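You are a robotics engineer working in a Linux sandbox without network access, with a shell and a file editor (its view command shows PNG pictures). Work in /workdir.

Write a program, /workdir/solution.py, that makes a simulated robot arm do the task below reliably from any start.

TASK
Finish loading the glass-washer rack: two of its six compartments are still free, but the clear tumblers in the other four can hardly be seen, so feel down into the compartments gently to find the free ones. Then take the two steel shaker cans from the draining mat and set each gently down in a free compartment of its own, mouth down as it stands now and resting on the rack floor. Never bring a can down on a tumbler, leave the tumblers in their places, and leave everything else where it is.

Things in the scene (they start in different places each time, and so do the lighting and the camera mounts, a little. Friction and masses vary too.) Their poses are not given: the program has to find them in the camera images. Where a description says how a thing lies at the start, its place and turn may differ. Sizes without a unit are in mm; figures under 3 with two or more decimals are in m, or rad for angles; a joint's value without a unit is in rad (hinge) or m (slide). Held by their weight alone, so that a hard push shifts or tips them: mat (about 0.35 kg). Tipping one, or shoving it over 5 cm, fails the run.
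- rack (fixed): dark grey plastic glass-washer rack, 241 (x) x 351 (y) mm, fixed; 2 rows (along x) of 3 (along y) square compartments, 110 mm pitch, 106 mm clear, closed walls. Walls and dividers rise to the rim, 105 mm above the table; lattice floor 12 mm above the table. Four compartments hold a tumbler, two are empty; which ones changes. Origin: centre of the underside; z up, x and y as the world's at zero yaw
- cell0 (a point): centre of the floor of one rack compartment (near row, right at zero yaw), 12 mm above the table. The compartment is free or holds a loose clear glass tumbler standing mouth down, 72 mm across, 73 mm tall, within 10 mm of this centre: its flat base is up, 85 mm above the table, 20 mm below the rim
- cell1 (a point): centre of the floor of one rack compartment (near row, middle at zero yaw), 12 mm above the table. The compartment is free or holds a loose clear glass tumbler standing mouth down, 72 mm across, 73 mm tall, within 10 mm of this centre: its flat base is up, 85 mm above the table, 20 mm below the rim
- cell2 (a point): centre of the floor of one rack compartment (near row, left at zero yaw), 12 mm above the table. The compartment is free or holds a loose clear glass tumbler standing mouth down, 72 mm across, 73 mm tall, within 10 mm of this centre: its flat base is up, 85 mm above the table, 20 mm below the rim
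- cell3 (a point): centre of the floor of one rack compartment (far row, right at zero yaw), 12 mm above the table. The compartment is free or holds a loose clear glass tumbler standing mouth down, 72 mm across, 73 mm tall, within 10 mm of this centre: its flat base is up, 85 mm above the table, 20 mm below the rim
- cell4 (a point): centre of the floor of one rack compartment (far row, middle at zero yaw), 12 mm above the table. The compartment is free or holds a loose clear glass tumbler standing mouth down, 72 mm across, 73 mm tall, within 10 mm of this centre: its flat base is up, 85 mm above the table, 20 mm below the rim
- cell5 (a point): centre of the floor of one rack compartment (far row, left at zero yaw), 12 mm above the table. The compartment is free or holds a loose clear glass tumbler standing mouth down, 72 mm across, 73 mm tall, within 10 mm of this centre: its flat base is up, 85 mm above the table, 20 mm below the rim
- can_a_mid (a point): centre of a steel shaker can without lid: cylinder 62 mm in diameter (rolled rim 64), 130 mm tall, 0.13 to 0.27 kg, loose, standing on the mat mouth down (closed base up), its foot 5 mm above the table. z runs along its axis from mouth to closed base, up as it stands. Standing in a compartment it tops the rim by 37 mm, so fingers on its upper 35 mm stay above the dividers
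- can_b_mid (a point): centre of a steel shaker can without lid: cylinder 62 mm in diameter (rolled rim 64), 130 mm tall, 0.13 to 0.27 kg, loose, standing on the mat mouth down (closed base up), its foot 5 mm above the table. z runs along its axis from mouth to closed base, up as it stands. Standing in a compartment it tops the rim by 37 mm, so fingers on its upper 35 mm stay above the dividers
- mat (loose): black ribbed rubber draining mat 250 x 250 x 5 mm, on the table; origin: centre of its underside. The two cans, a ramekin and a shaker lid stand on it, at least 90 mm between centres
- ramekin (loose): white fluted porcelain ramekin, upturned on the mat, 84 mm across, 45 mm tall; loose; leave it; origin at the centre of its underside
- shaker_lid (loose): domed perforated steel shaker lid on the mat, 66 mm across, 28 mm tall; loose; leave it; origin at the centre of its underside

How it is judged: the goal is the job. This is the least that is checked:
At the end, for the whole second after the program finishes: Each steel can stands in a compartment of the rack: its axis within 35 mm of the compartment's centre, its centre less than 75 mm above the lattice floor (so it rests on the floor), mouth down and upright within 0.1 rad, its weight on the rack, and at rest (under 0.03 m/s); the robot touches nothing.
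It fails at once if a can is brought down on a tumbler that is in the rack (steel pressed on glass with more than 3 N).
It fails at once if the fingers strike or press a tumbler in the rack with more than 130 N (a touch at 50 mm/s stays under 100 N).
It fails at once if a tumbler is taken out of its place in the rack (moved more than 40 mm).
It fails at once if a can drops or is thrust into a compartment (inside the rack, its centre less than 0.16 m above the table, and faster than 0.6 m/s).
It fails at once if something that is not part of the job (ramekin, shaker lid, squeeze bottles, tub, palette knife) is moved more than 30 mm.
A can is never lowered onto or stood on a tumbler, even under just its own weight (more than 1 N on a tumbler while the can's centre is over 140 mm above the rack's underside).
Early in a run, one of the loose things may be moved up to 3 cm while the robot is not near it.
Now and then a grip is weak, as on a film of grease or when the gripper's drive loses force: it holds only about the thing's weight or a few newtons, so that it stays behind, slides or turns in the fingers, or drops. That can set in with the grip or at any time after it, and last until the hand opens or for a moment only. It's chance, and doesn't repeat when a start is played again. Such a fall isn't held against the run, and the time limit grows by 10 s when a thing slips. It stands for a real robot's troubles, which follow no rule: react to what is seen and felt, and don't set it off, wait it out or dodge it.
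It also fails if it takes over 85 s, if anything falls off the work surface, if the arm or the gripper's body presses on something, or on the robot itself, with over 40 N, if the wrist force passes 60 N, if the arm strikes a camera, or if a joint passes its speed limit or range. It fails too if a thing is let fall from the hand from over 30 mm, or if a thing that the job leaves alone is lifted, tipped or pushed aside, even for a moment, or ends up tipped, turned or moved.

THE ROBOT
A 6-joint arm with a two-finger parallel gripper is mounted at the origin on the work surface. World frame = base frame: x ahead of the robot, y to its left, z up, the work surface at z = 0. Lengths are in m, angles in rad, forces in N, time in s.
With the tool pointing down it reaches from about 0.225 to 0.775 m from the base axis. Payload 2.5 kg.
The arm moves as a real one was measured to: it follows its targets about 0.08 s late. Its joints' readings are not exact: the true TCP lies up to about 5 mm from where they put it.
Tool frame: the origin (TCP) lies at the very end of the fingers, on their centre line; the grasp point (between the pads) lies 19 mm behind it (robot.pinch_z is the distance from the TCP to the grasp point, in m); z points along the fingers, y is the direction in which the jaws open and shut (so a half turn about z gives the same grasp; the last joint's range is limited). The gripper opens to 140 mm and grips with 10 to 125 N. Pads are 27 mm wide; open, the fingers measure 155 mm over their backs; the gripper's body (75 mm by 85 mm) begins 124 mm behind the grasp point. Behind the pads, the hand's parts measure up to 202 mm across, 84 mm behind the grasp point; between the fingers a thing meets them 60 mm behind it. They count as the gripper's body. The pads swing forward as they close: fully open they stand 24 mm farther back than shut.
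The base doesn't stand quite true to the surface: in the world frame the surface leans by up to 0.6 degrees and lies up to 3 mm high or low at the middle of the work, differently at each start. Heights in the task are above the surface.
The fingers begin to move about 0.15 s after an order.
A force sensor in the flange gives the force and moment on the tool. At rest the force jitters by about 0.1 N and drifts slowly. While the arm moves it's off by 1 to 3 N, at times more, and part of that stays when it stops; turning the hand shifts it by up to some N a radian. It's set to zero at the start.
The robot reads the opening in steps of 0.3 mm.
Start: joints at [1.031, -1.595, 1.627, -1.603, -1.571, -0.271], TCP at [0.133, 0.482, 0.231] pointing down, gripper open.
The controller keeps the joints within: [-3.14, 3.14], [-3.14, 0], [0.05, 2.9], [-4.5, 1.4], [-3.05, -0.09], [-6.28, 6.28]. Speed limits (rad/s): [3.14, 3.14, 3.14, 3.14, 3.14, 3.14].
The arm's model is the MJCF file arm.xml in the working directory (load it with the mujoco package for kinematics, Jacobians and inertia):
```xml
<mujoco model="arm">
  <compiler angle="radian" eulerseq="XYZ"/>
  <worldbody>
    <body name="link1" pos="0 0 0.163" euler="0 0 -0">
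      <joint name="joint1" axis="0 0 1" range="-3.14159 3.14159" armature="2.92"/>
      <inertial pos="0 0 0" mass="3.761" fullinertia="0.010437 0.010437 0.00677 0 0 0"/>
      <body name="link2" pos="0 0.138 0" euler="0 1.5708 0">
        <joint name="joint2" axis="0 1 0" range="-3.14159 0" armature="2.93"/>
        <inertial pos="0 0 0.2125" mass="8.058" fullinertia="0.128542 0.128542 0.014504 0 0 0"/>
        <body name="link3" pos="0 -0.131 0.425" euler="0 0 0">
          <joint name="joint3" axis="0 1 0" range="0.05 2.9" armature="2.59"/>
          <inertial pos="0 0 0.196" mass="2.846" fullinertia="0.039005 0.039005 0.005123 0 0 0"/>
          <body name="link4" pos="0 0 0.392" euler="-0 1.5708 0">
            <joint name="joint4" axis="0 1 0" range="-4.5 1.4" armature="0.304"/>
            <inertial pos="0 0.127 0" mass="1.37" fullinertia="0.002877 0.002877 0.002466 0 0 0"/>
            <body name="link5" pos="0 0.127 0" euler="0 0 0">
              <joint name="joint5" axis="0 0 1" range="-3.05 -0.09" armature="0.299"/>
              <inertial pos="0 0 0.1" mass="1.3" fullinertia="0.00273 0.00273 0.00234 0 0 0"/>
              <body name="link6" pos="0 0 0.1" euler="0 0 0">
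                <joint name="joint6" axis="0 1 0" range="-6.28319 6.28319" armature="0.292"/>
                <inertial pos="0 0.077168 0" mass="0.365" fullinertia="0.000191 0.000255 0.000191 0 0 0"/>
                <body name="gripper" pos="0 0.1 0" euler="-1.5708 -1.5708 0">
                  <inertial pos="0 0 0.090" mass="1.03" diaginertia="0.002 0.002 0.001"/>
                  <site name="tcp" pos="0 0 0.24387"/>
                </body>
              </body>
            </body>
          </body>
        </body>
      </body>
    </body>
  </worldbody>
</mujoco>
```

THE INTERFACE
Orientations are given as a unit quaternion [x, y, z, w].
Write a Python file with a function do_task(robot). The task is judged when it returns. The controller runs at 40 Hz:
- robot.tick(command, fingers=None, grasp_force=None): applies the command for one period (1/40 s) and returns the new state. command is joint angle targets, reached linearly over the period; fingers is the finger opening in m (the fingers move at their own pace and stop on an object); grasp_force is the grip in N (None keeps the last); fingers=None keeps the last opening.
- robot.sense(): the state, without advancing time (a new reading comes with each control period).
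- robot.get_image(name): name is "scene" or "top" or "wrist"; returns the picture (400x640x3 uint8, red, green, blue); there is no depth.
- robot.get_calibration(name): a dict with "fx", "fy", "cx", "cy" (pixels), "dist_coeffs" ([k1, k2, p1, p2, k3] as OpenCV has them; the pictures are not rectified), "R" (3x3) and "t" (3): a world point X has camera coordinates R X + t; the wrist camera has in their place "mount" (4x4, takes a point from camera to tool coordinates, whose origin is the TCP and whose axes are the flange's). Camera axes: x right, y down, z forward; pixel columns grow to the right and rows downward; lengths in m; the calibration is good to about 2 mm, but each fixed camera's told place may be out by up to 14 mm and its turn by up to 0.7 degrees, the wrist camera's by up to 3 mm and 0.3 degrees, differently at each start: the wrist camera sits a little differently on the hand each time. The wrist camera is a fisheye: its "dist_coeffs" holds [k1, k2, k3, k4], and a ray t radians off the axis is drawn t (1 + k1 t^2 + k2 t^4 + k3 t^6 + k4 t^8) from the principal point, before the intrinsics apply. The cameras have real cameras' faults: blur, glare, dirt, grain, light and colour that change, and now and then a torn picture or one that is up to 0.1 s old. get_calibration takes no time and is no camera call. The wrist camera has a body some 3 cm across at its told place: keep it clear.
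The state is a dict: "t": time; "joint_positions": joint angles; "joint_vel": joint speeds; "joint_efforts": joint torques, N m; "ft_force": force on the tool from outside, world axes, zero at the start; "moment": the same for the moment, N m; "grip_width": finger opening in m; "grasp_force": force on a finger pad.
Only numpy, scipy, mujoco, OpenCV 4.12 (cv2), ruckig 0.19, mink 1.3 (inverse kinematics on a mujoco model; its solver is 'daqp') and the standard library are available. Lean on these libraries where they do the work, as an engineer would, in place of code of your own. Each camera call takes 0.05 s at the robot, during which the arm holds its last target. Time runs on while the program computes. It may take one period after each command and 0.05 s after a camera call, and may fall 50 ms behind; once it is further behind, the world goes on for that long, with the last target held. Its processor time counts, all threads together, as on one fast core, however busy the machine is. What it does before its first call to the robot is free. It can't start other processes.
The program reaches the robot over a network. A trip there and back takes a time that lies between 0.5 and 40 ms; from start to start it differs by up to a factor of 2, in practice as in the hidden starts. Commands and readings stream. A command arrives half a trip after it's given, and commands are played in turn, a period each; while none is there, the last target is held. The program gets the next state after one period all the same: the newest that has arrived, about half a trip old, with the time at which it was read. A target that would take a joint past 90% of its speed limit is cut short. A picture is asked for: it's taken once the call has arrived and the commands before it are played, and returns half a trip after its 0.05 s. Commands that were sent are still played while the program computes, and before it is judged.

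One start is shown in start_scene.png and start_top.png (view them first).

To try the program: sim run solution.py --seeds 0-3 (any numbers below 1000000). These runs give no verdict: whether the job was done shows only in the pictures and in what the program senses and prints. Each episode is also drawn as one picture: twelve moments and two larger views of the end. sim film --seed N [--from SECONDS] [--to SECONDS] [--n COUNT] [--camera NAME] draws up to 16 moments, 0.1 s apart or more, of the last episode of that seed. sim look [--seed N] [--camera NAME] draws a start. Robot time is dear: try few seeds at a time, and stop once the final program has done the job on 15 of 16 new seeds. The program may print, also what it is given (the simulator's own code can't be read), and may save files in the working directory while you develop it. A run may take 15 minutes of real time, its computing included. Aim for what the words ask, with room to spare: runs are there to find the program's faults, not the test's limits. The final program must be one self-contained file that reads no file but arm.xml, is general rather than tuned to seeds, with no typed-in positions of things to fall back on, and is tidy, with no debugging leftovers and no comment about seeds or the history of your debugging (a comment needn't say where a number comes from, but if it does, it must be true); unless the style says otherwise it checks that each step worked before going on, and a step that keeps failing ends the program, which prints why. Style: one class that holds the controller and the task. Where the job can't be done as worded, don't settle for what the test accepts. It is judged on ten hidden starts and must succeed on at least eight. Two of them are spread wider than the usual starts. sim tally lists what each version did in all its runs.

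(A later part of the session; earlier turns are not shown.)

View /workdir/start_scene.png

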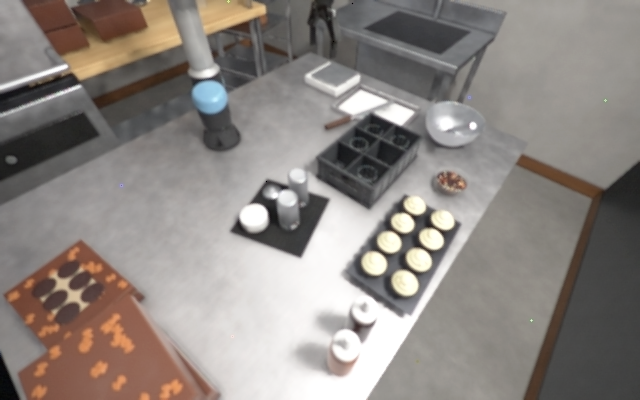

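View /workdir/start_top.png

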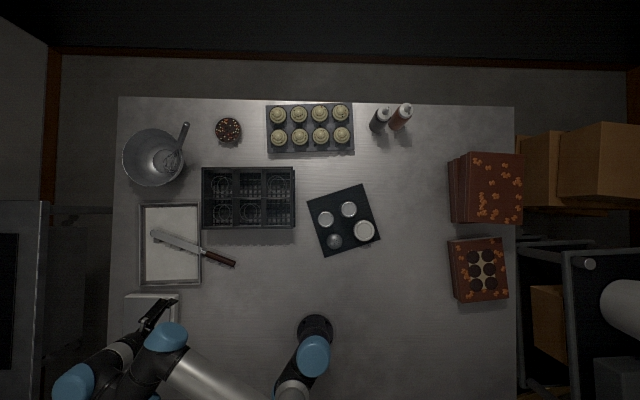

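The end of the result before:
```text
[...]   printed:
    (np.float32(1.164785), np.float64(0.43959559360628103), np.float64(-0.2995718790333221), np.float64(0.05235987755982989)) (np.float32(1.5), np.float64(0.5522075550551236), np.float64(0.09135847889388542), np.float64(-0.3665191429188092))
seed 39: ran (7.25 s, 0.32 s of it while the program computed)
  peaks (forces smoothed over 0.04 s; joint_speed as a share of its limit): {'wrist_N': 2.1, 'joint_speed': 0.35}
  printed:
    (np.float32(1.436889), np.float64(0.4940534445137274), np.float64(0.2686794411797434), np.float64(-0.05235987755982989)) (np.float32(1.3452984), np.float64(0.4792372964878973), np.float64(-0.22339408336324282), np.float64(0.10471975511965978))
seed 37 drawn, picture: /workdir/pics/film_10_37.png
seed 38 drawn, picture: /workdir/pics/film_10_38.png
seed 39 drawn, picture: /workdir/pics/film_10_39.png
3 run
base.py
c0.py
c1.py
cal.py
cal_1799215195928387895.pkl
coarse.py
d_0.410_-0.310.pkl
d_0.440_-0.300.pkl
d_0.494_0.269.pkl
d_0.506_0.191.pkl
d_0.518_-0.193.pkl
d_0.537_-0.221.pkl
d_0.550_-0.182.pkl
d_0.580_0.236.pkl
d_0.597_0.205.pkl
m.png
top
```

```bash
cd /workdir; python -c "
import cv2,numpy as np,pickle,glob
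np.set_printoptions(precision=4,suppress=True,linewidth=150)
rows=[]
for f in sorted(glob.glob('dev/d_*.pkl')):
    p,l,r,m=pickle.load(open(f,'rb'))
    rows.append(np.hstack([x[2][0][:,:,::-1] for x in p[2:5]]))
    if '0.506' in f:
        ex=np.hstack([x[2][0][:,:,::-1] for x in p[5:8]])
        for x in [x for x in l if x[0]=='p0'][:90:2]+[x for x in l if x[0]=='p1'][::5]: print(x[0],np.array(x[1:])[[0,3,6,7,8,9,10,11]])
rows.append(ex)
cv2.imwrite('dev/m.png',np.vstack(rows[:5]));cv2.imwrite('dev/m2.png',np.vstack(rows[5:]))"
```

View /workdir/dev/m.png

View /workdir/dev/m2.png

```text
p0 [ 8.1917  0.102   0.1027 -4.6863  0.4568 -1.2517  0.      0.    ]
p0 [ 8.2417  0.102   0.102  -4.8639  0.0323 -0.2929  0.      0.    ]
p0 [ 8.2917  0.102   0.1019 -4.913   0.0602  0.3638  0.      0.    ]
p0 [ 8.3417  0.102   0.1019 -4.379  -0.3509  0.2242  0.      0.    ]
p0 [ 8.3917  0.102   0.102  -4.6273 -0.333   0.2827  0.      0.    ]
p0 [ 8.4417  0.102   0.102  -4.9045 -0.0213  0.2263  0.      0.    ]
p0 [ 8.4917  0.102   0.102  -4.5245 -0.0549  0.1326  0.      0.    ]
p0 [ 8.5417  0.1013  0.102  -4.8566 -0.0213  0.2326  0.      0.    ]
p0 [ 8.5917  0.1006  0.1017 -4.735  -0.0205  0.2981  0.      0.    ]
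p0 [ 8.6417  0.0998  0.101  -5.0172 -0.1234  0.3901  0.      0.    ]
p0 [ 8.6917  0.0991  0.1003 -4.8508 -0.3314 -0.0131  0.      0.    ]
p0 [ 8.7417  0.0983  0.0995 -4.5814 -0.3834  0.0513  0.      0.    ]
p0 [ 8.7917  0.0976  0.0988 -4.4427  0.1324  0.1349  0.      0.    ]
p0 [ 8.8417  0.0968  0.098  -4.5677 -0.4653  0.5544  0.      0.    ]
p0 [ 8.8917  0.0961  0.0973 -4.7932 -0.5796  0.1935  0.      0.    ]
p0 [ 8.9417  0.0953  0.0965 -5.1229 -0.2767  0.091   0.      0.    ]
p0 [ 8.9917  0.0946  0.0958 -4.7053 -0.075  -0.0357  0.      0.    ]
p0 [ 9.0417  0.0938  0.095  -4.5246 -0.3552 -0.1352  0.      0.    ]
p0 [ 9.0917  0.0931  0.0943 -4.628  -0.4029 -0.0583  0.      0.    ]
p0 [ 9.1417  0.0923  0.0935 -4.5361 -0.1392  0.5268  0.      0.    ]
p0 [ 9.1917  0.0916  0.0928 -4.3785 -0.3478  0.6652  0.      0.    ]
p0 [ 9.2417  0.0908  0.092  -4.4832  0.0214  0.4309  0.      0.    ]
p0 [ 9.2917  0.0901  0.0913 -4.6917  0.5971  0.2368  0.      0.    ]
p0 [ 9.3417  0.0893  0.0905 -4.946  -0.2653  0.2697  0.      0.    ]
p0 [ 9.3917  0.0886  0.0898 -4.9038 -0.09   -0.0683  0.      0.    ]
p0 [ 9.4417  0.0878  0.089  -4.9083 -0.1581  0.4413  0.      0.    ]
p0 [ 9.4917  0.0871  0.0883 -4.6446  0.0306 -0.0959  0.      0.    ]
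p0 [ 9.5417  0.0863  0.0875 -8.0784  0.7857 16.5054  0.      9.1509]
p0 [ 9.5917  0.0867  0.0874 -9.4541  0.6239 20.2947  0.      9.9439]
p0 [ 9.6417  0.0888  0.0875 -5.9636  0.1161  9.7892  0.      4.7974]
p0 [ 9.6917  0.0944  0.0882 -4.0784  0.0373 -1.2022  0.      0.    ]
p0 [ 9.7417  0.1029  0.0917 -4.238  -0.4025 -1.1712  0.      0.    ]
p0 [ 9.7917  0.1124  0.0983 -4.6583 -1.249  -0.0356  0.      0.    ]
p0 [ 9.8417  0.1211  0.107  -4.3367 -0.7856  0.6643  0.      0.    ]
p0 [ 9.8917  0.1271  0.116  -4.3471 -0.7359  0.7851  0.      0.    ]
p0 [ 9.9417  0.1296  0.1234 -4.6106 -0.3076  0.8719  0.      0.    ]
p0 [ 9.9917  0.13    0.1279 -4.7381 -0.0977  0.7418  0.      0.    ]
p0 [10.0417  0.13    0.1297 -3.9817 -0.4832  0.8662  0.      0.    ]
p0 [10.0917  0.13    0.1301 -4.1857 -0.104   0.0805  0.      0.    ]
p0 [10.1417  0.13    0.1301 -4.314  -0.4633  0.0926  0.      0.    ]
p0 [10.1917  0.13    0.1301 -4.2827  0.0585  0.007   0.      0.    ]
p0 [10.2417  0.13    0.13   -4.2484 -0.2245  0.0755  0.      0.    ]
p0 [10.2917  0.13    0.13   -4.0626 -0.287  -0.1139  0.      0.    ]
p0 [10.525   0.13    0.13   -4.6454 -0.2638 -0.1219  0.      0.    ]
p1 [11.625   0.102   0.1026 -4.8072 -0.4997 -0.909   0.      0.    ]
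p1 [11.75    0.102   0.1019 -4.5037 -0.1545  0.1027  0.      0.    ]
p1 [11.875   0.102   0.102  -4.6448 -0.3812  0.0235  0.      0.    ]
p1 [12.      0.101   0.1018 -4.314  -0.8732 -0.0198  0.      0.    ]
p1 [12.125   0.0991  0.1003 -4.164  -0.406  -0.102   0.      0.    ]
p1 [12.25    0.0972  0.0984 -4.5538  0.1335  0.3163  0.      0.    ]
p1 [12.375   0.0953  0.0965 -4.7184 -0.552   0.1163  0.      0.    ]
p1 [12.5     0.0935  0.0946 -4.8394  0.033   0.8257  0.      0.    ]
p1 [12.625   0.0916  0.0928 -4.6071  0.0564  0.5765  0.      0.    ]
p1 [12.75    0.0897  0.0909 -5.1401 -0.4726  0.7158  0.      0.    ]
p1 [12.875   0.0878  0.089  -4.3727  0.0148  0.1638  0.      0.    ]
p1 [13.      0.086   0.0872 -4.4718 -0.8195  0.6094  0.      0.    ]
p1 [13.125   0.0841  0.0853 -4.3328  0.2178  0.6366  0.      0.    ]
p1 [13.25    0.0822  0.0834 -4.2024  0.2436  0.5142  0.      0.    ]
p1 [13.375   0.0803  0.0815 -4.4109  0.2384  0.4771  0.      0.    ]
p1 [13.5     0.0785  0.0796 -4.7832 -0.0315  0.5365  0.      0.    ]
p1 [13.625   0.0766  0.0777 -4.1815 -0.184   0.2645  0.      0.    ]
p1 [13.75    0.0747  0.0759 -4.2589 -0.1621  0.3499  0.      0.    ]
p1 [13.875   0.0728  0.074  -4.2166 -0.2287  0.2072  0.      0.    ]
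p1 [14.      0.071   0.0722 -4.4514 -0.2211  0.2467  0.      0.    ]
p1 [14.125   0.0691  0.0703 -4.3468  0.0364  0.2819  0.      0.    ]
p1 [14.25    0.068   0.0685 -4.509  -0.246   0.6945  0.      0.    ]
p1 [14.375   0.0728  0.0686 -4.9586 -0.0818 -0.3959  0.      0.    ]
p1 [14.5     0.0947  0.08   -5.3262  1.2567 -3.0096  0.      0.    ]
p1 [14.625   0.119   0.1039 -4.1826  0.6277  0.368   0.      0.    ]
p1 [14.75    0.1298  0.1248 -4.0869 -0.4079  0.9799  0.      0.    ]
p1 [14.875   0.13    0.1301 -4.434  -0.0782  0.1522  0.      0.    ]
p1 [15.      0.13    0.1301 -4.5313 -0.1924 -0.1448  0.      0.    ]
p1 [15.3083  0.13    0.13   -4.5225 -0.0476 -0.1695  0.      0.    ]
```

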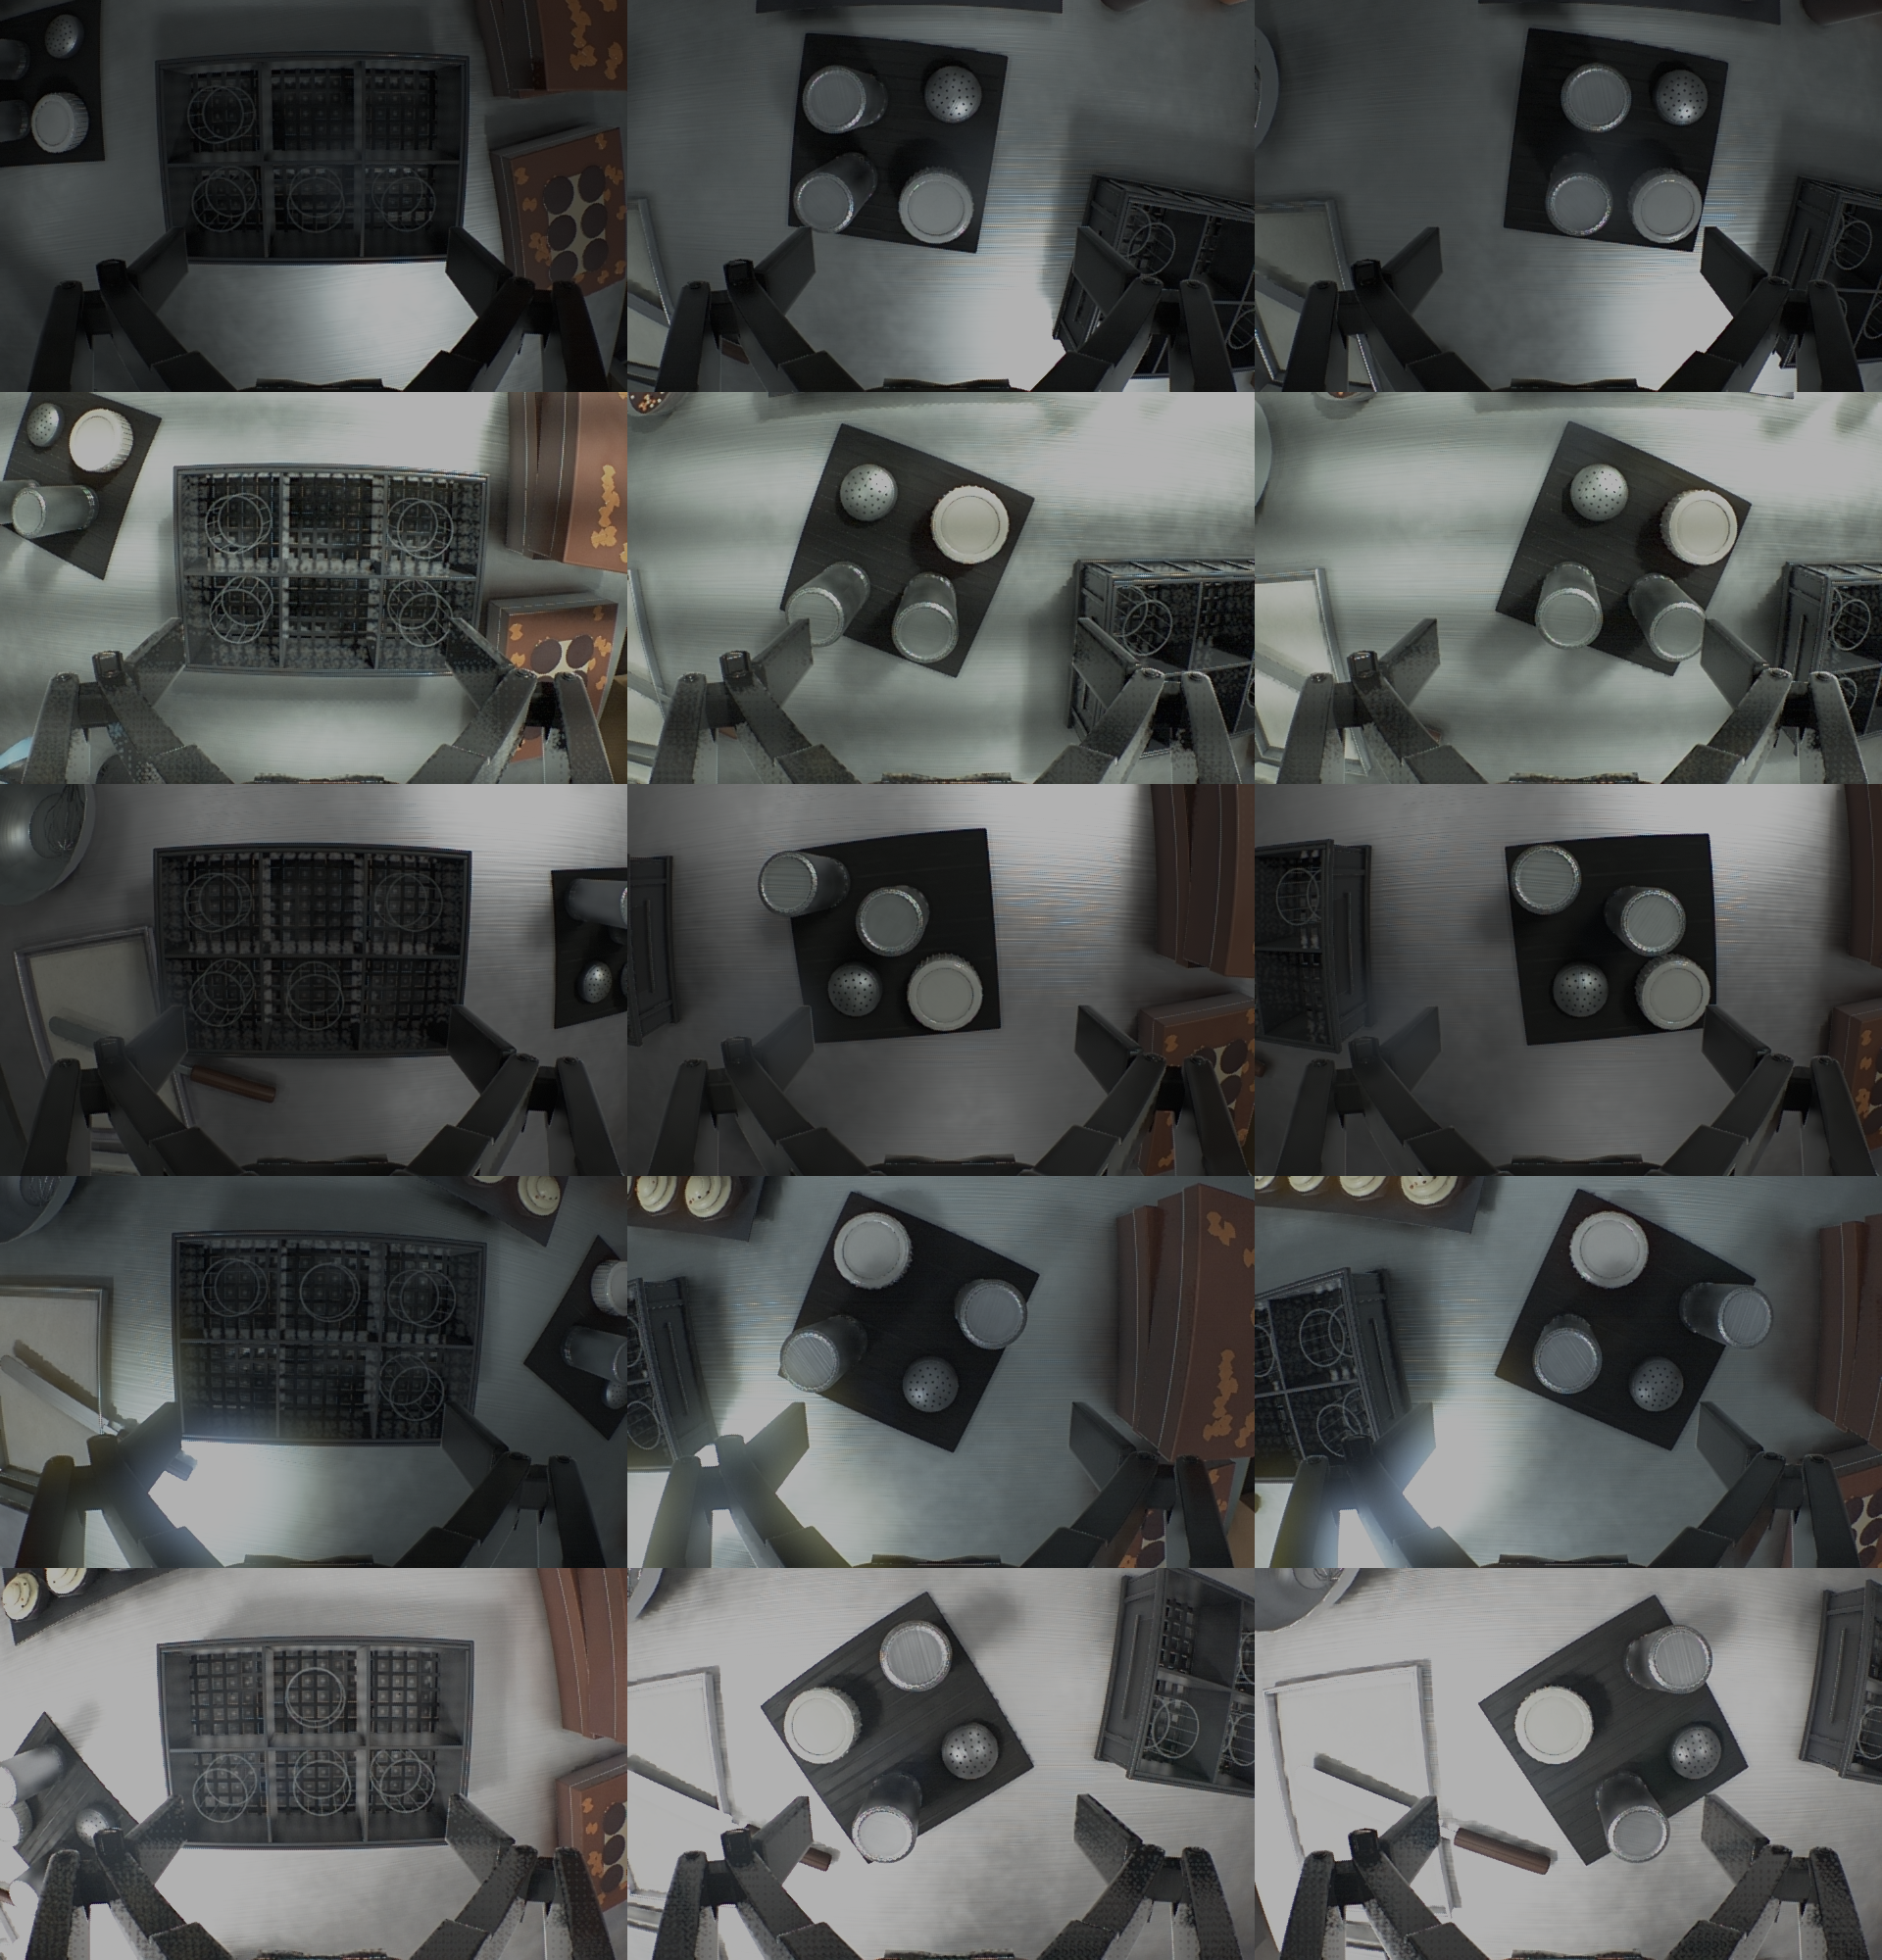

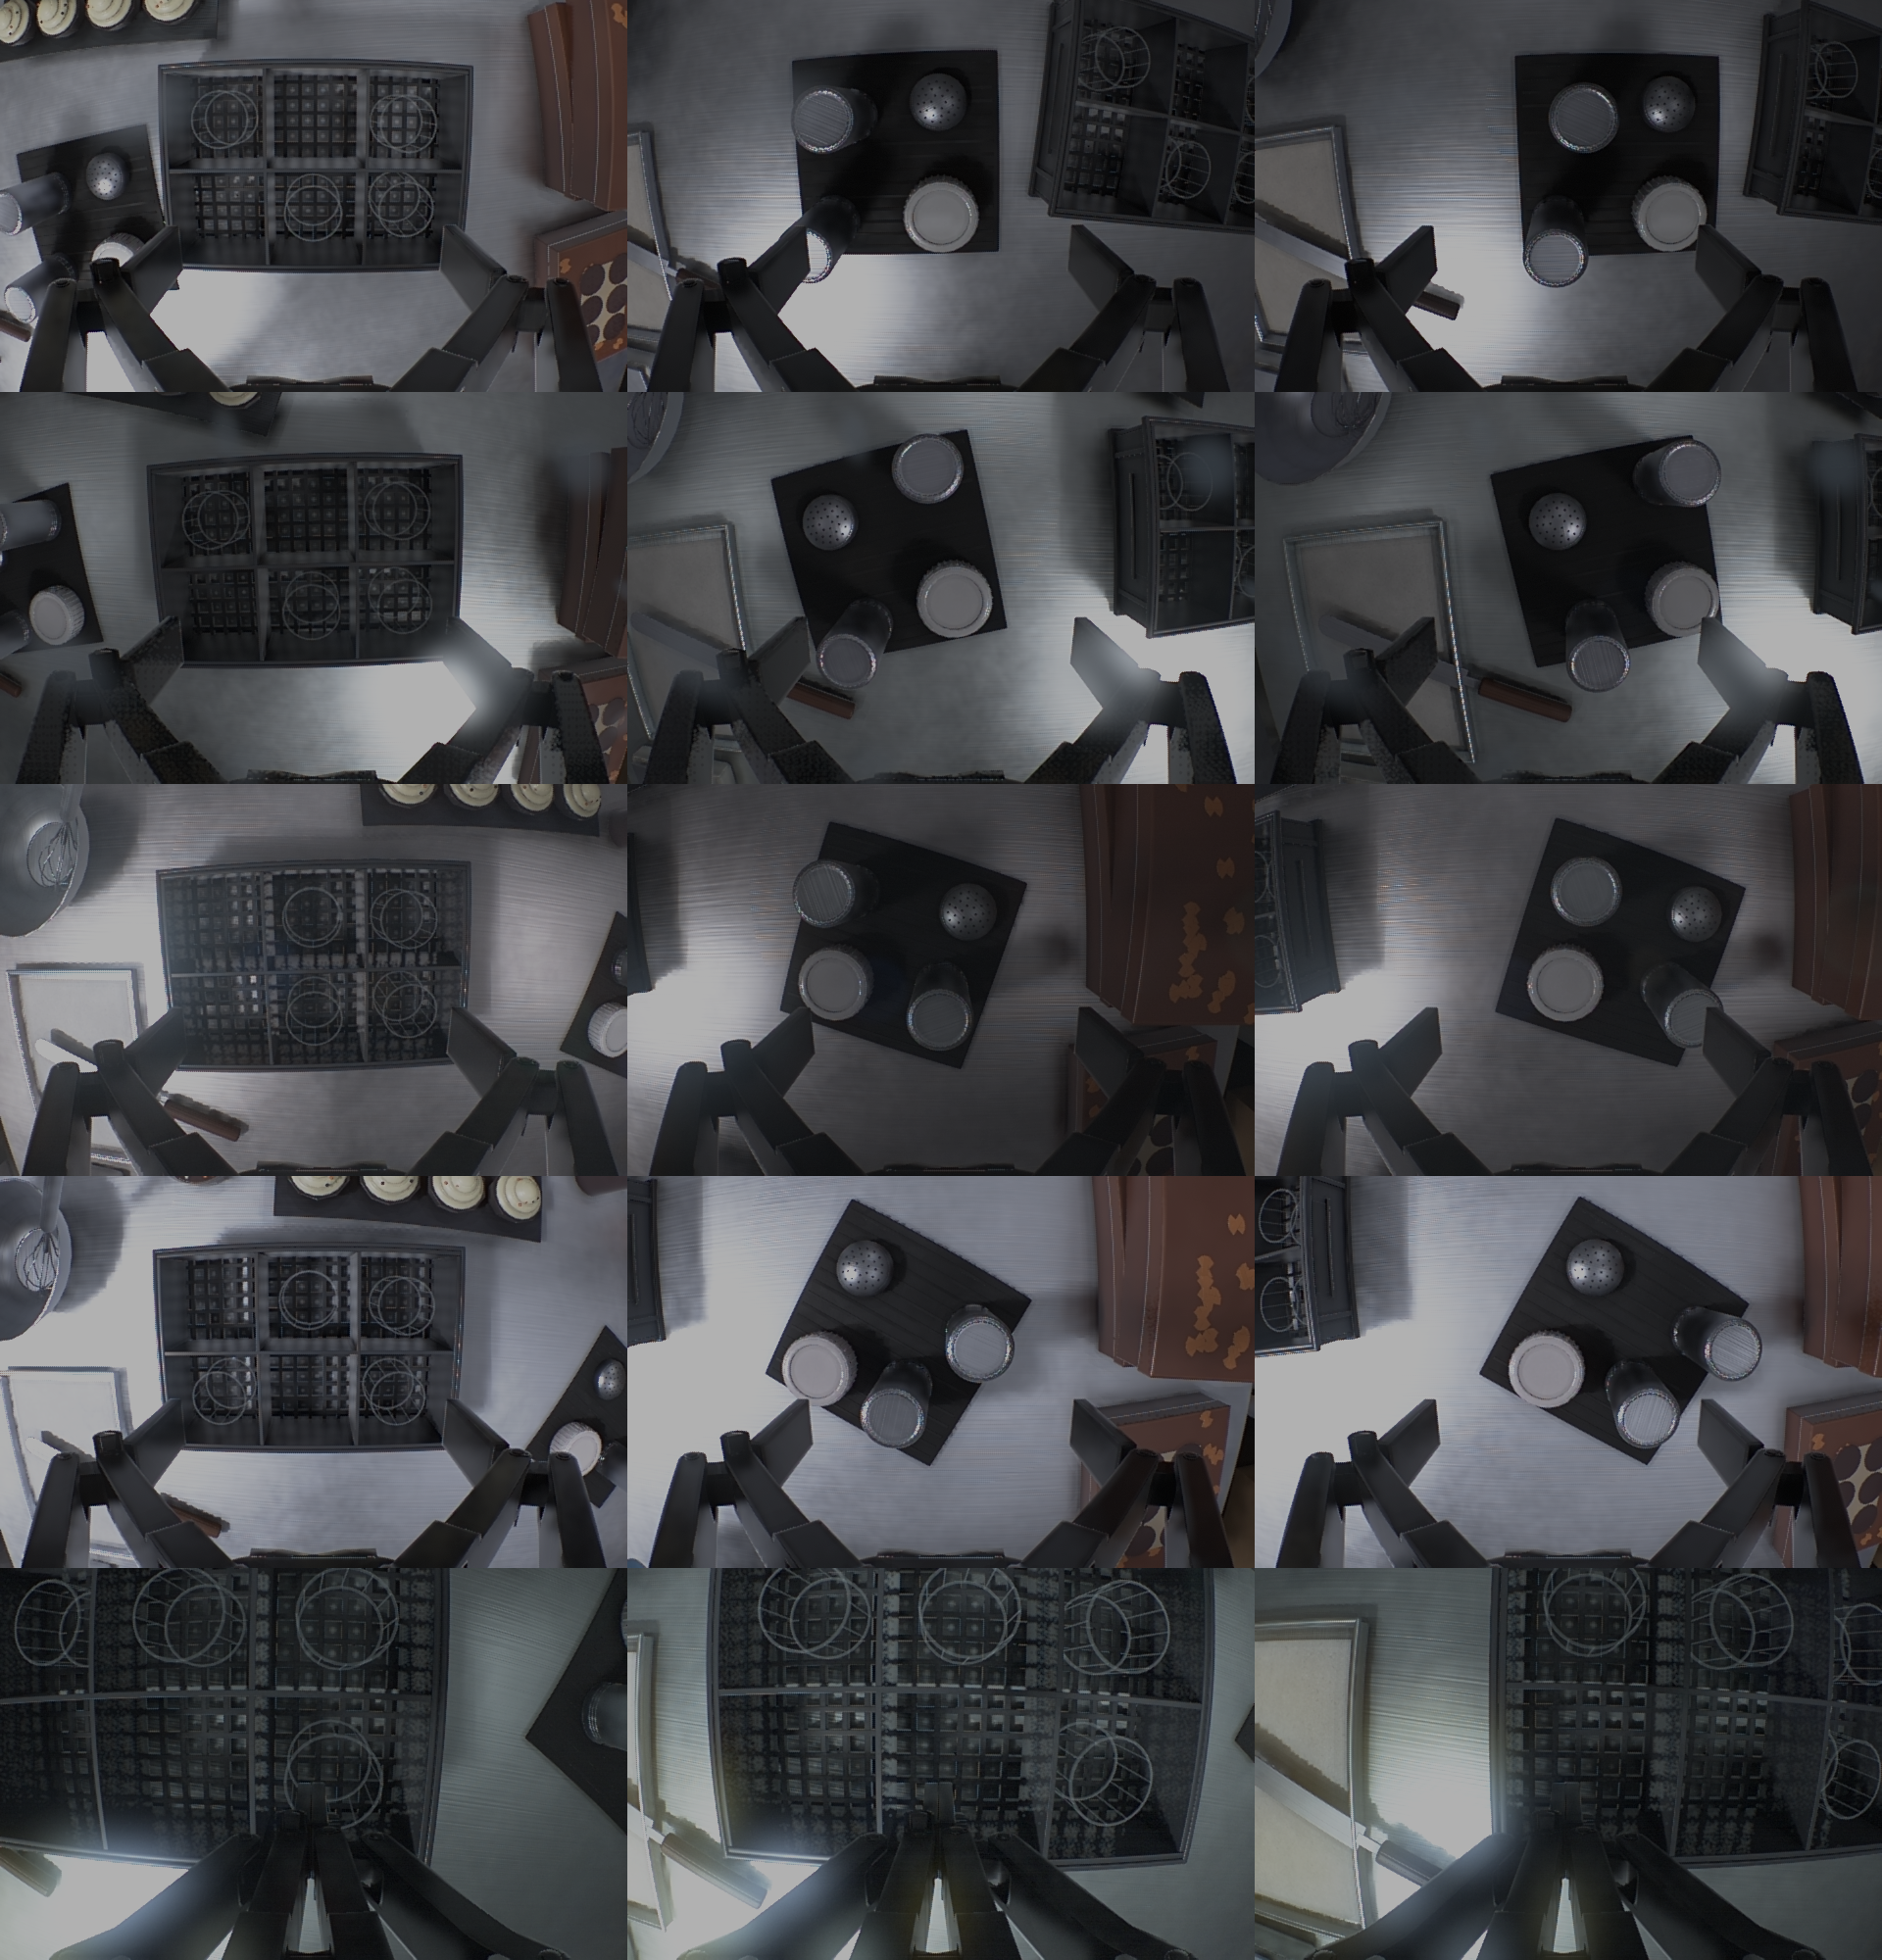

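```bash
cd /workdir; cat > solution.py <<'E'
"""Load two steel shaker cans into the free compartments of a glass-washer rack."""
from collections import namedtuple

import cv2
import mink
import mujoco
import numpy as np
import ruckig
from scipy.spatial.transform import Rotation

cv2.setNumThreads(1)

DT = 1 / 40

# The things (m).
RACK_SIZE, RIM_Z, FLOOR_Z, PITCH = (0.241, 0.351), 0.105, 0.012, 0.110
TUMBLER_RADIUS, TUMBLER_Z = 0.036, 0.085
MAT_SIZE, MAT_Z = (0.250, 0.250), 0.005
CAN_RADIUS, CAN_HEIGHT = 0.031, 0.130

# The hand (m, N).
OPEN, RELEASED = 0.140, 0.090
GRIP_FORCE = 60.0
GRIP_DEPTH = 0.034  # TCP below the top of a held can

# Motion (m, m/s, N).
LOOK_Z, CLOSE_LOOK_Z, CLEAR_Z = 0.32, 0.19, 0.17
CARRY_Z = FLOOR_Z + 2 * CAN_HEIGHT + 0.005
TOUCH_SPEED, TOUCH_FORCE = 0.015, 3.5

# A picture with the pose of its camera: a point X has camera coordinates R X + t.
View = namedtuple("View", "grey calibration R t")


class Failure(Exception):
    """A step of the job could not be done."""


def turn(angle):
    """2D rotation matrix."""
    c, s = np.cos(angle), np.sin(angle)
    return np.array([[c, -s], [s, c]])


def pointing_down(yaw):
    """Tool orientation with the fingers down and the camera side towards yaw."""
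    c, s = np.cos(yaw), np.sin(yaw)
    return np.array([[c, s, 0], [s, -c, 0], [0, 0, -1.0]])


class RackLoader:
    def __init__(self, robot):
        self.robot = robot
        self.model = mujoco.MjModel.from_xml_path("arm.xml")
        self.data = mujoco.MjData(self.model)
        self.configuration = mink.Configuration(self.model)
        self.tcp_task = mink.FrameTask("tcp", "site", position_cost=1.0, orientation_cost=0.3)
        self.state = robot.sense()
        self.joints = np.array(self.state["joint_positions"])
        self.position, self.rotation = self.tool_pose()

    # ---- Motion ----

    def tool_pose(self):
        """Measured position and orientation of the TCP."""
        self.data.qpos[:] = self.state["joint_positions"]
        mujoco.mj_kinematics(self.model, self.data)
        site = self.data.site("tcp")
        return site.xpos.copy(), site.xmat.reshape(3, 3).copy()

    def solve(self, position, rotation, joints):
        """Joint angles for a TCP pose, starting from the given ones."""
        self.configuration.update(joints)
        self.tcp_task.set_target(
            mink.SE3.from_rotation_and_translation(mink.SO3.from_matrix(rotation), position))
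        for _ in range(20):
            step = mink.solve_ik(self.configuration, [self.tcp_task], 1.0, "daqp", damping=1e-5)
            self.configuration.integrate_inplace(step, 1.0)
            if np.linalg.norm(self.tcp_task.compute_error(self.configuration)) < 2e-5:
                return self.configuration.q.copy()
        raise Failure(f"the arm cannot reach {np.round(position, 3)}")

    def tick(self, **hand):
        self.state = self.robot.tick(self.joints, **hand)

    def hold(self, seconds):
        """Stand still; returns the mean force on the tool meanwhile."""
        forces = []
        for _ in range(round(seconds / DT)):
            self.tick()
            forces.append(self.state["ft_force"])
        return np.mean(forces, axis=0)

    def move(self, position, rotation=None, speed=0.5, acceleration=1.5, stop=None):
        """Move the TCP along a straight line. Brakes and returns True if stop() comes true."""
        start, start_rotation = self.position, self.rotation
        shift = np.asarray(position, float) - start
        twist = np.zeros(3)
        if rotation is not None:
            twist = Rotation.from_matrix(rotation @ start_rotation.T).as_rotvec()
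        length = max(np.linalg.norm(shift), 0.35 * np.linalg.norm(twist), 1e-6)
        generator, now, then = ruckig.Ruckig(1, DT), ruckig.InputParameter(1), ruckig.OutputParameter(1)
        now.current_position, now.target_position = [0.0], [length]
        now.max_velocity, now.max_acceleration, now.max_jerk = [speed], [acceleration], [10 * acceleration]
        stopped, result = False, ruckig.Result.Working
        while result == ruckig.Result.Working:
            result = generator.update(now, then)
            then.pass_to_input(now)
            share = then.new_position[0] / length
            self.position = start + share * shift
            self.rotation = Rotation.from_rotvec(share * twist).as_matrix() @ start_rotation
            self.joints = self.solve(self.position, self.rotation, self.joints)
            self.tick()
            if stop and not stopped and stop():
                stopped = True
                now.control_interface = ruckig.ControlInterface.Velocity
                now.max_acceleration, now.max_jerk = [2.5], [80.0]
        return stopped

    def move_z(self, z, **options):
        return self.move([*self.position[:2], z], **options)

    def lower(self, z, speed=TOUCH_SPEED, force=TOUCH_FORCE):
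        """Go down to z, or until something pushes back (returns True)."""
        self.hold(0.15)
        rest = self.hold(0.15)[2]
        return self.move_z(z, speed=speed, acceleration=0.5,
                           stop=lambda: self.state["ft_force"][2] - rest > force)

    def set_fingers(self, width, force=None):
        """Order an opening and wait until the fingers stand still."""
        self.tick(fingers=width, grasp_force=force)
        self.hold(0.25)
        for _ in range(25):
            before = self.state["grip_width"]
            self.hold(0.1)
            if abs(self.state["grip_width"] - before) < 0.0005:
                return

    # ---- Vision ----

    def look(self, camera):
        """The median of three pictures taken at rest, which sheds grain and torn frames."""
        self.hold(0.3)
        pictures = [self.robot.get_image(camera) for _ in range(3)]
        self.tick()
        return self.make_view(pictures, self.robot.get_calibration(camera), *self.tool_pose())

    @staticmethod
    def make_view(pictures, calibration, position, rotation):
        grey = np.median([cv2.cvtColor(p.astype(np.float32), cv2.COLOR_RGB2GRAY) for p in pictures], axis=0)
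        grey = np.log(cv2.GaussianBlur(grey, (0, 0), 0.7) + 6)
        if "mount" not in calibration:
            return View(grey, calibration, np.array(calibration["R"]), np.array(calibration["t"]))
        mount = np.array(calibration["mount"])
        R = (rotation @ mount[:3, :3]).T
        return View(grey, calibration, R, -R @ (position + rotation @ mount[:3, 3]))

    @staticmethod
    def project(view, points):
        """Pixels of world points (an array of any shape ending in 3)."""
        c = view.calibration
        x, y, z = np.moveaxis((points @ view.R.T + view.t).astype(np.float32), -1, 0)
        if "mount" in c:
            k1, k2, k3, k4 = map(float, c["dist_coeffs"])
            radius = np.hypot(x, y) + 1e-9
            angle = np.arctan2(radius, z)
            s = angle * angle
            scale = angle * (1 + s * (k1 + s * (k2 + s * (k3 + s * k4)))) / radius
            u, v = x * scale, y * scale
        else:
            k1, k2, p1, p2, k3 = map(float, c["dist_coeffs"])
            x, y = x / z, y / z
            s = x * x + y * y
            scale = 1 + s * (k1 + s * (k2 + s * k3))
            u = x * scale + 2 * p1 * x * y + p2 * (s + 2 * x * x)
            v = y * scale + 2 * p2 * x * y + p1 * (s + 2 * y * y)
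        return np.stack([c["fx"] * u + c["cx"], c["fy"] * v + c["cy"]], axis=-1).astype(np.float32)

    @staticmethod
    def grid(centre, half, step, yaw=0.0):
        """Square grid of (x, y) points; its columns run along the direction yaw."""
        n = round(half / step)
        ticks = np.arange(-n, n + 1) * step
        return np.stack(np.meshgrid(ticks, ticks), axis=-1) @ turn(yaw).T + centre

    def plan_view(self, view, grid, z):
        """The picture as it falls on the level plane at height z."""
        pixels = self.project(view, np.dstack([grid, np.full(grid.shape[:2], z)]))
        return cv2.remap(view.grey, pixels, None, cv2.INTER_LINEAR, borderMode=cv2.BORDER_REPLICATE)

    def find_dark_box(self, view, size, height, centre, half, step, yaws, allowed):
        """Best (score, centre, yaw) for the outline of a box darker than the table; scores reach 1."""
        plans = [self.plan_view(view, self.grid(centre, half, step), z) for z in (0.0, height)]
        n = len(plans[0])
        ticks = (np.arange(n) - n // 2) * step
        best = (-np.inf, None, None)
        for yaw in yaws:
            warp = cv2.getRotationMatrix2D((n // 2, n // 2), np.degrees(yaw), 1.0)
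            turned = [cv2.warpAffine(p, warp, (n, n), borderMode=cv2.BORDER_REPLICATE) for p in plans]
            eye = turn(-yaw) @ ((-view.R.T @ view.t)[:2] - centre)
            sides = []
            for k, offset in enumerate((ticks[None, :], ticks[:, None])):
                window = [1, 1]
                window[1 - k] = int(size[1 - k] / step) | 1
                foot, top = (cv2.blur(np.clip(2 * cv2.Sobel(p, cv2.CV_32F, 1 - k, k), -1, 1), window)
                             for p in turned)
                for sign in (-1, 1):
                    # A wall that faces the camera meets the background at its foot, others at the top.
                    edge = sign * np.where(sign * (eye[k] - offset) > 0, foot, top)
                    edge = cv2.blur(cv2.dilate(edge, np.ones((3, 3))), (3, 3))
                    sides.append(np.roll(edge, -sign * round(size[k] / 2 / step), axis=1 - k))
            grid = self.grid(centre, half, step, yaw)
            score = np.where(allowed(grid), (sum(sides) + 2 * np.minimum.reduce(sides)) / 6, -1)
            at = np.unravel_index(score.argmax(), score.shape)
            if score[at] > best[0]:
                best = (score[at], grid[at], yaw)
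        return best

    def ring_scores(self, view, grid, z, radius):
        """For each grid point, how well the edges around it follow a level circle at height z."""
        step = np.linalg.norm(grid[0, 1] - grid[0, 0])
        plan = self.plan_view(view, grid, z)
        gx, gy = cv2.Sobel(plan, cv2.CV_32F, 1, 0), cv2.Sobel(plan, cv2.CV_32F, 0, 1)
        energy = gx * gx + gy * gy + 0.04
        x, y = np.moveaxis(self.grid(0.0, radius + 0.005, step), -1, 0)
        ring = np.exp(-0.5 * ((np.hypot(x, y) - radius) / 0.0012) ** 2)
        ring, bearing = ring / ring.sum(), np.arctan2(y, x)
        return (cv2.filter2D((gx * gx - gy * gy) / energy, -1, ring * np.cos(2 * bearing), borderType=0)
                + cv2.filter2D(2 * gx * gy / energy, -1, ring * np.sin(2 * bearing), borderType=0))

    def find_can_tops(self, views, centre, half, z):
        """Centres of the can-sized circles at height z on which all views agree, clearest first."""
        grid = self.grid(centre, half + CAN_RADIUS, 0.001)
        score = np.mean([self.ring_scores(view, grid, z, CAN_RADIUS - 0.001) for view in views], axis=0)
        tops = []
        while score.max() > 0.45:
            top = grid[np.unravel_index(score.argmax(), score.shape)]
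            score[np.linalg.norm(grid - top, axis=-1) < 1.8 * CAN_RADIUS] = 0
            tops.append(top)
        return tops
E
cat > dev/off.py <<'E'
import sys;sys.path.insert(0,'.')
from solution import *
import pickle,glob,time
np.set_printoptions(precision=4,suppress=True,linewidth=150)
L=RackLoader.__new__(RackLoader);out=[]
for f in sorted(glob.glob('dev/d_*.pkl')):
    p,l,r,m=pickle.load(open(f,'rb'))
    V=[L.make_view(x[2],x[3],*x[4]) for x in p]
    t=time.time();c=np.array(r[1:3])
    b=L.find_dark_box(V[2],RACK_SIZE,RIM_Z,c,.24,.0015,r[3]+np.radians(np.arange(-5,5.1,.5)),lambda g:np.linalg.norm(g-c,axis=-1)<.055)
    print(b[0],b[1]-c,np.degrees(b[2]-r[3]),time.time()-t)
    cells=[b[1]+turn(b[2])@[PITCH*x,PITCH*y] for x in(-.5,.5) for y in(-1,0,1)]
    print('  ',np.array([sum(L.ring_scores(V[2],L.grid(c,.058,.001),z,r) for z,r in ((TUMBLER_Z,.035),(FLOOR_Z,.035))).max()/2 for c in cells]))
    pl=L.plan_view(V[2],L.grid(b[1],.2,.001,b[2]),RIM_Z);pl=cv2.cvtColor(cv2.normalize(pl,None,0,255,cv2.NORM_MINMAX).astype(np.uint8),8)
    for x in(-110,0,110):
        for y in(-165,-55,55,165):cv2.circle(pl,(200+x,200+y),2,(0,0,255),-1)
    g=L.grid(np.array(m[1:3]),.2,.001);S=[L.ring_scores(v,g,.135,.030) for v in V[3:5]];s=np.mean(S,0)
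    out.append(np.vstack([pl,cv2.cvtColor(np.clip(s*300,0,255).astype(np.uint8),8)]))
    for i in range(4):
        a=np.unravel_index(s.argmax(),s.shape);print('    ',g[a],s[a],S[0][a],S[1][a]);s[np.linalg.norm(g-g[a],axis=-1)<.055]=0
cv2.imwrite('dev/m.png',np.vstack([np.hstack(out[:4]),np.hstack(out[4:8])]))
E
python dev/off.py
```

View /workdir/dev/m.png

```text
0.9090631 [ 0.0136 -0.0005] 0.5000000000000007 0.18744182586669922
   [0.4169 0.5152 0.5626 0.2449 0.2134 0.5245]
     [0.6547 0.137 ] 0.9111337 0.89710385 0.92516357
     [0.5607 0.151 ] 0.7776947 0.7464662 0.8089232
     [0.5527 0.074 ] 0.36725122 0.010112423 0.72439003
     [0.6627 0.062 ] 0.27275077 -0.006877601 0.55237913
0.8164099 [-0.0114 -0.0169] -0.9999999999999998 0.15827059745788574
   [0.5591 0.1622 0.5331 0.5679 0.1904 0.5174]
     [0.4922 0.0484] 0.7293682 0.83437204 0.6243644
     [0.5062 0.1524] 0.61966467 0.55153894 0.6877904
     [0.5952 0.0104] 0.34907818 0.57427496 0.12388143
     [0.6192 0.1024] 0.26884893 0.44334626 0.0943516
0.84314996 [0.0048 0.0042] -0.4999999999999999 0.15903377532958984
   [0.1947 0.5907 0.5841 0.5047 0.1497 0.5512]
     [ 0.5142 -0.2374] 0.8641027 0.8555232 0.8726822
     [ 0.5512 -0.1414] 0.8332941 0.77237487 0.8942133
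     [ 0.4432 -0.2724] 0.40280473 0.45296293 0.35264653
     [ 0.4572 -0.2004] 0.22759616 0.3910335 0.064158835
0.8817303 [ 0.0106 -0.0123] -1.9999999999999996 0.15953469276428223
   [0.5511 0.1487 0.1282 0.5756 0.588  0.5757]
     [ 0.5633 -0.2096] 0.7784678 0.704476 0.8524595
     [ 0.6053 -0.3766] 0.7318984 0.8156482 0.6481487
     [ 0.6613 -0.2526] 0.39737225 0.16396022 0.6307843
     [ 0.7463 -0.1036] 0.25027183 0.3083738 0.19216983
0.8752609 [-0.0064 -0.0021] 0.9999999999999998 0.1537787914276123
   [0.4846 0.509  0.5386 0.2772 0.5988 0.2294]
     [0.5352 0.2158] 0.75785255 0.84566367 0.67004144
     [0.3692 0.2478] 0.74232775 0.74203694 0.74261856
     [0.4772 0.3218] 0.3512261 0.14762846 0.55482376
     [0.4442 0.1798] 0.2909026 0.3003689 0.2814363
0.85975456 [ 0.0043 -0.002 ] 0.0 0.1602175235748291
   [0.5143 0.6069 0.2088 0.4305 0.2138 0.5783]
     [0.536 0.18 ] 0.800979 0.72761256 0.8743454
     [0.407 0.207] 0.63165325 0.5388998 0.7244067
     [0.451 0.078] 0.35674712 0.6792153 0.034278955
     [0.544 0.099] 0.30381897 0.18014604 0.4274919
0.8691199 [0.0008 0.0106] 0.9999999999999998 0.1760702133178711
   [0.4113 0.5638 0.2036 0.529  0.2373 0.5558]
     [0.5833 0.2333] 0.7919754 0.8605621 0.72338873
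     [0.4033 0.3133] 0.6660466 0.58928394 0.7428093
     [0.4623 0.2143] 0.3250912 0.67692137 -0.026738962
     [0.5433 0.3233] 0.29876295 0.56523806 0.032287832
0.81086475 [-0.0148 -0.0028] 2.0000000000000004 0.16086816787719727
   [0.5525 0.5116 0.1332 0.5481 0.5813 0.1408]
     [ 0.585  -0.2804] 0.79920673 0.7198787 0.87853485
     [ 0.468  -0.3844] 0.7171308 0.8652328 0.56902874
     [ 0.5    -0.2674] 0.38471705 0.11344255 0.65599155
     [ 0.565  -0.3894] 0.30543086 0.10384621 0.5070155
0.80117035 [-0.0034  0.0073] 0.0 0.1533339023590088
   [0.5577 0.1669 0.4701 0.5597 0.579  0.2324]
     [ 0.4247 -0.324 ] 0.78288835 0.7638123 0.8019644
     [ 0.4897 -0.404 ] 0.754008 0.7965308 0.7114852
     [ 0.4717 -0.235 ] 0.42253888 0.18646118 0.65861654
     [ 0.5627 -0.278 ] 0.26877487 0.025266156 0.51228356
```

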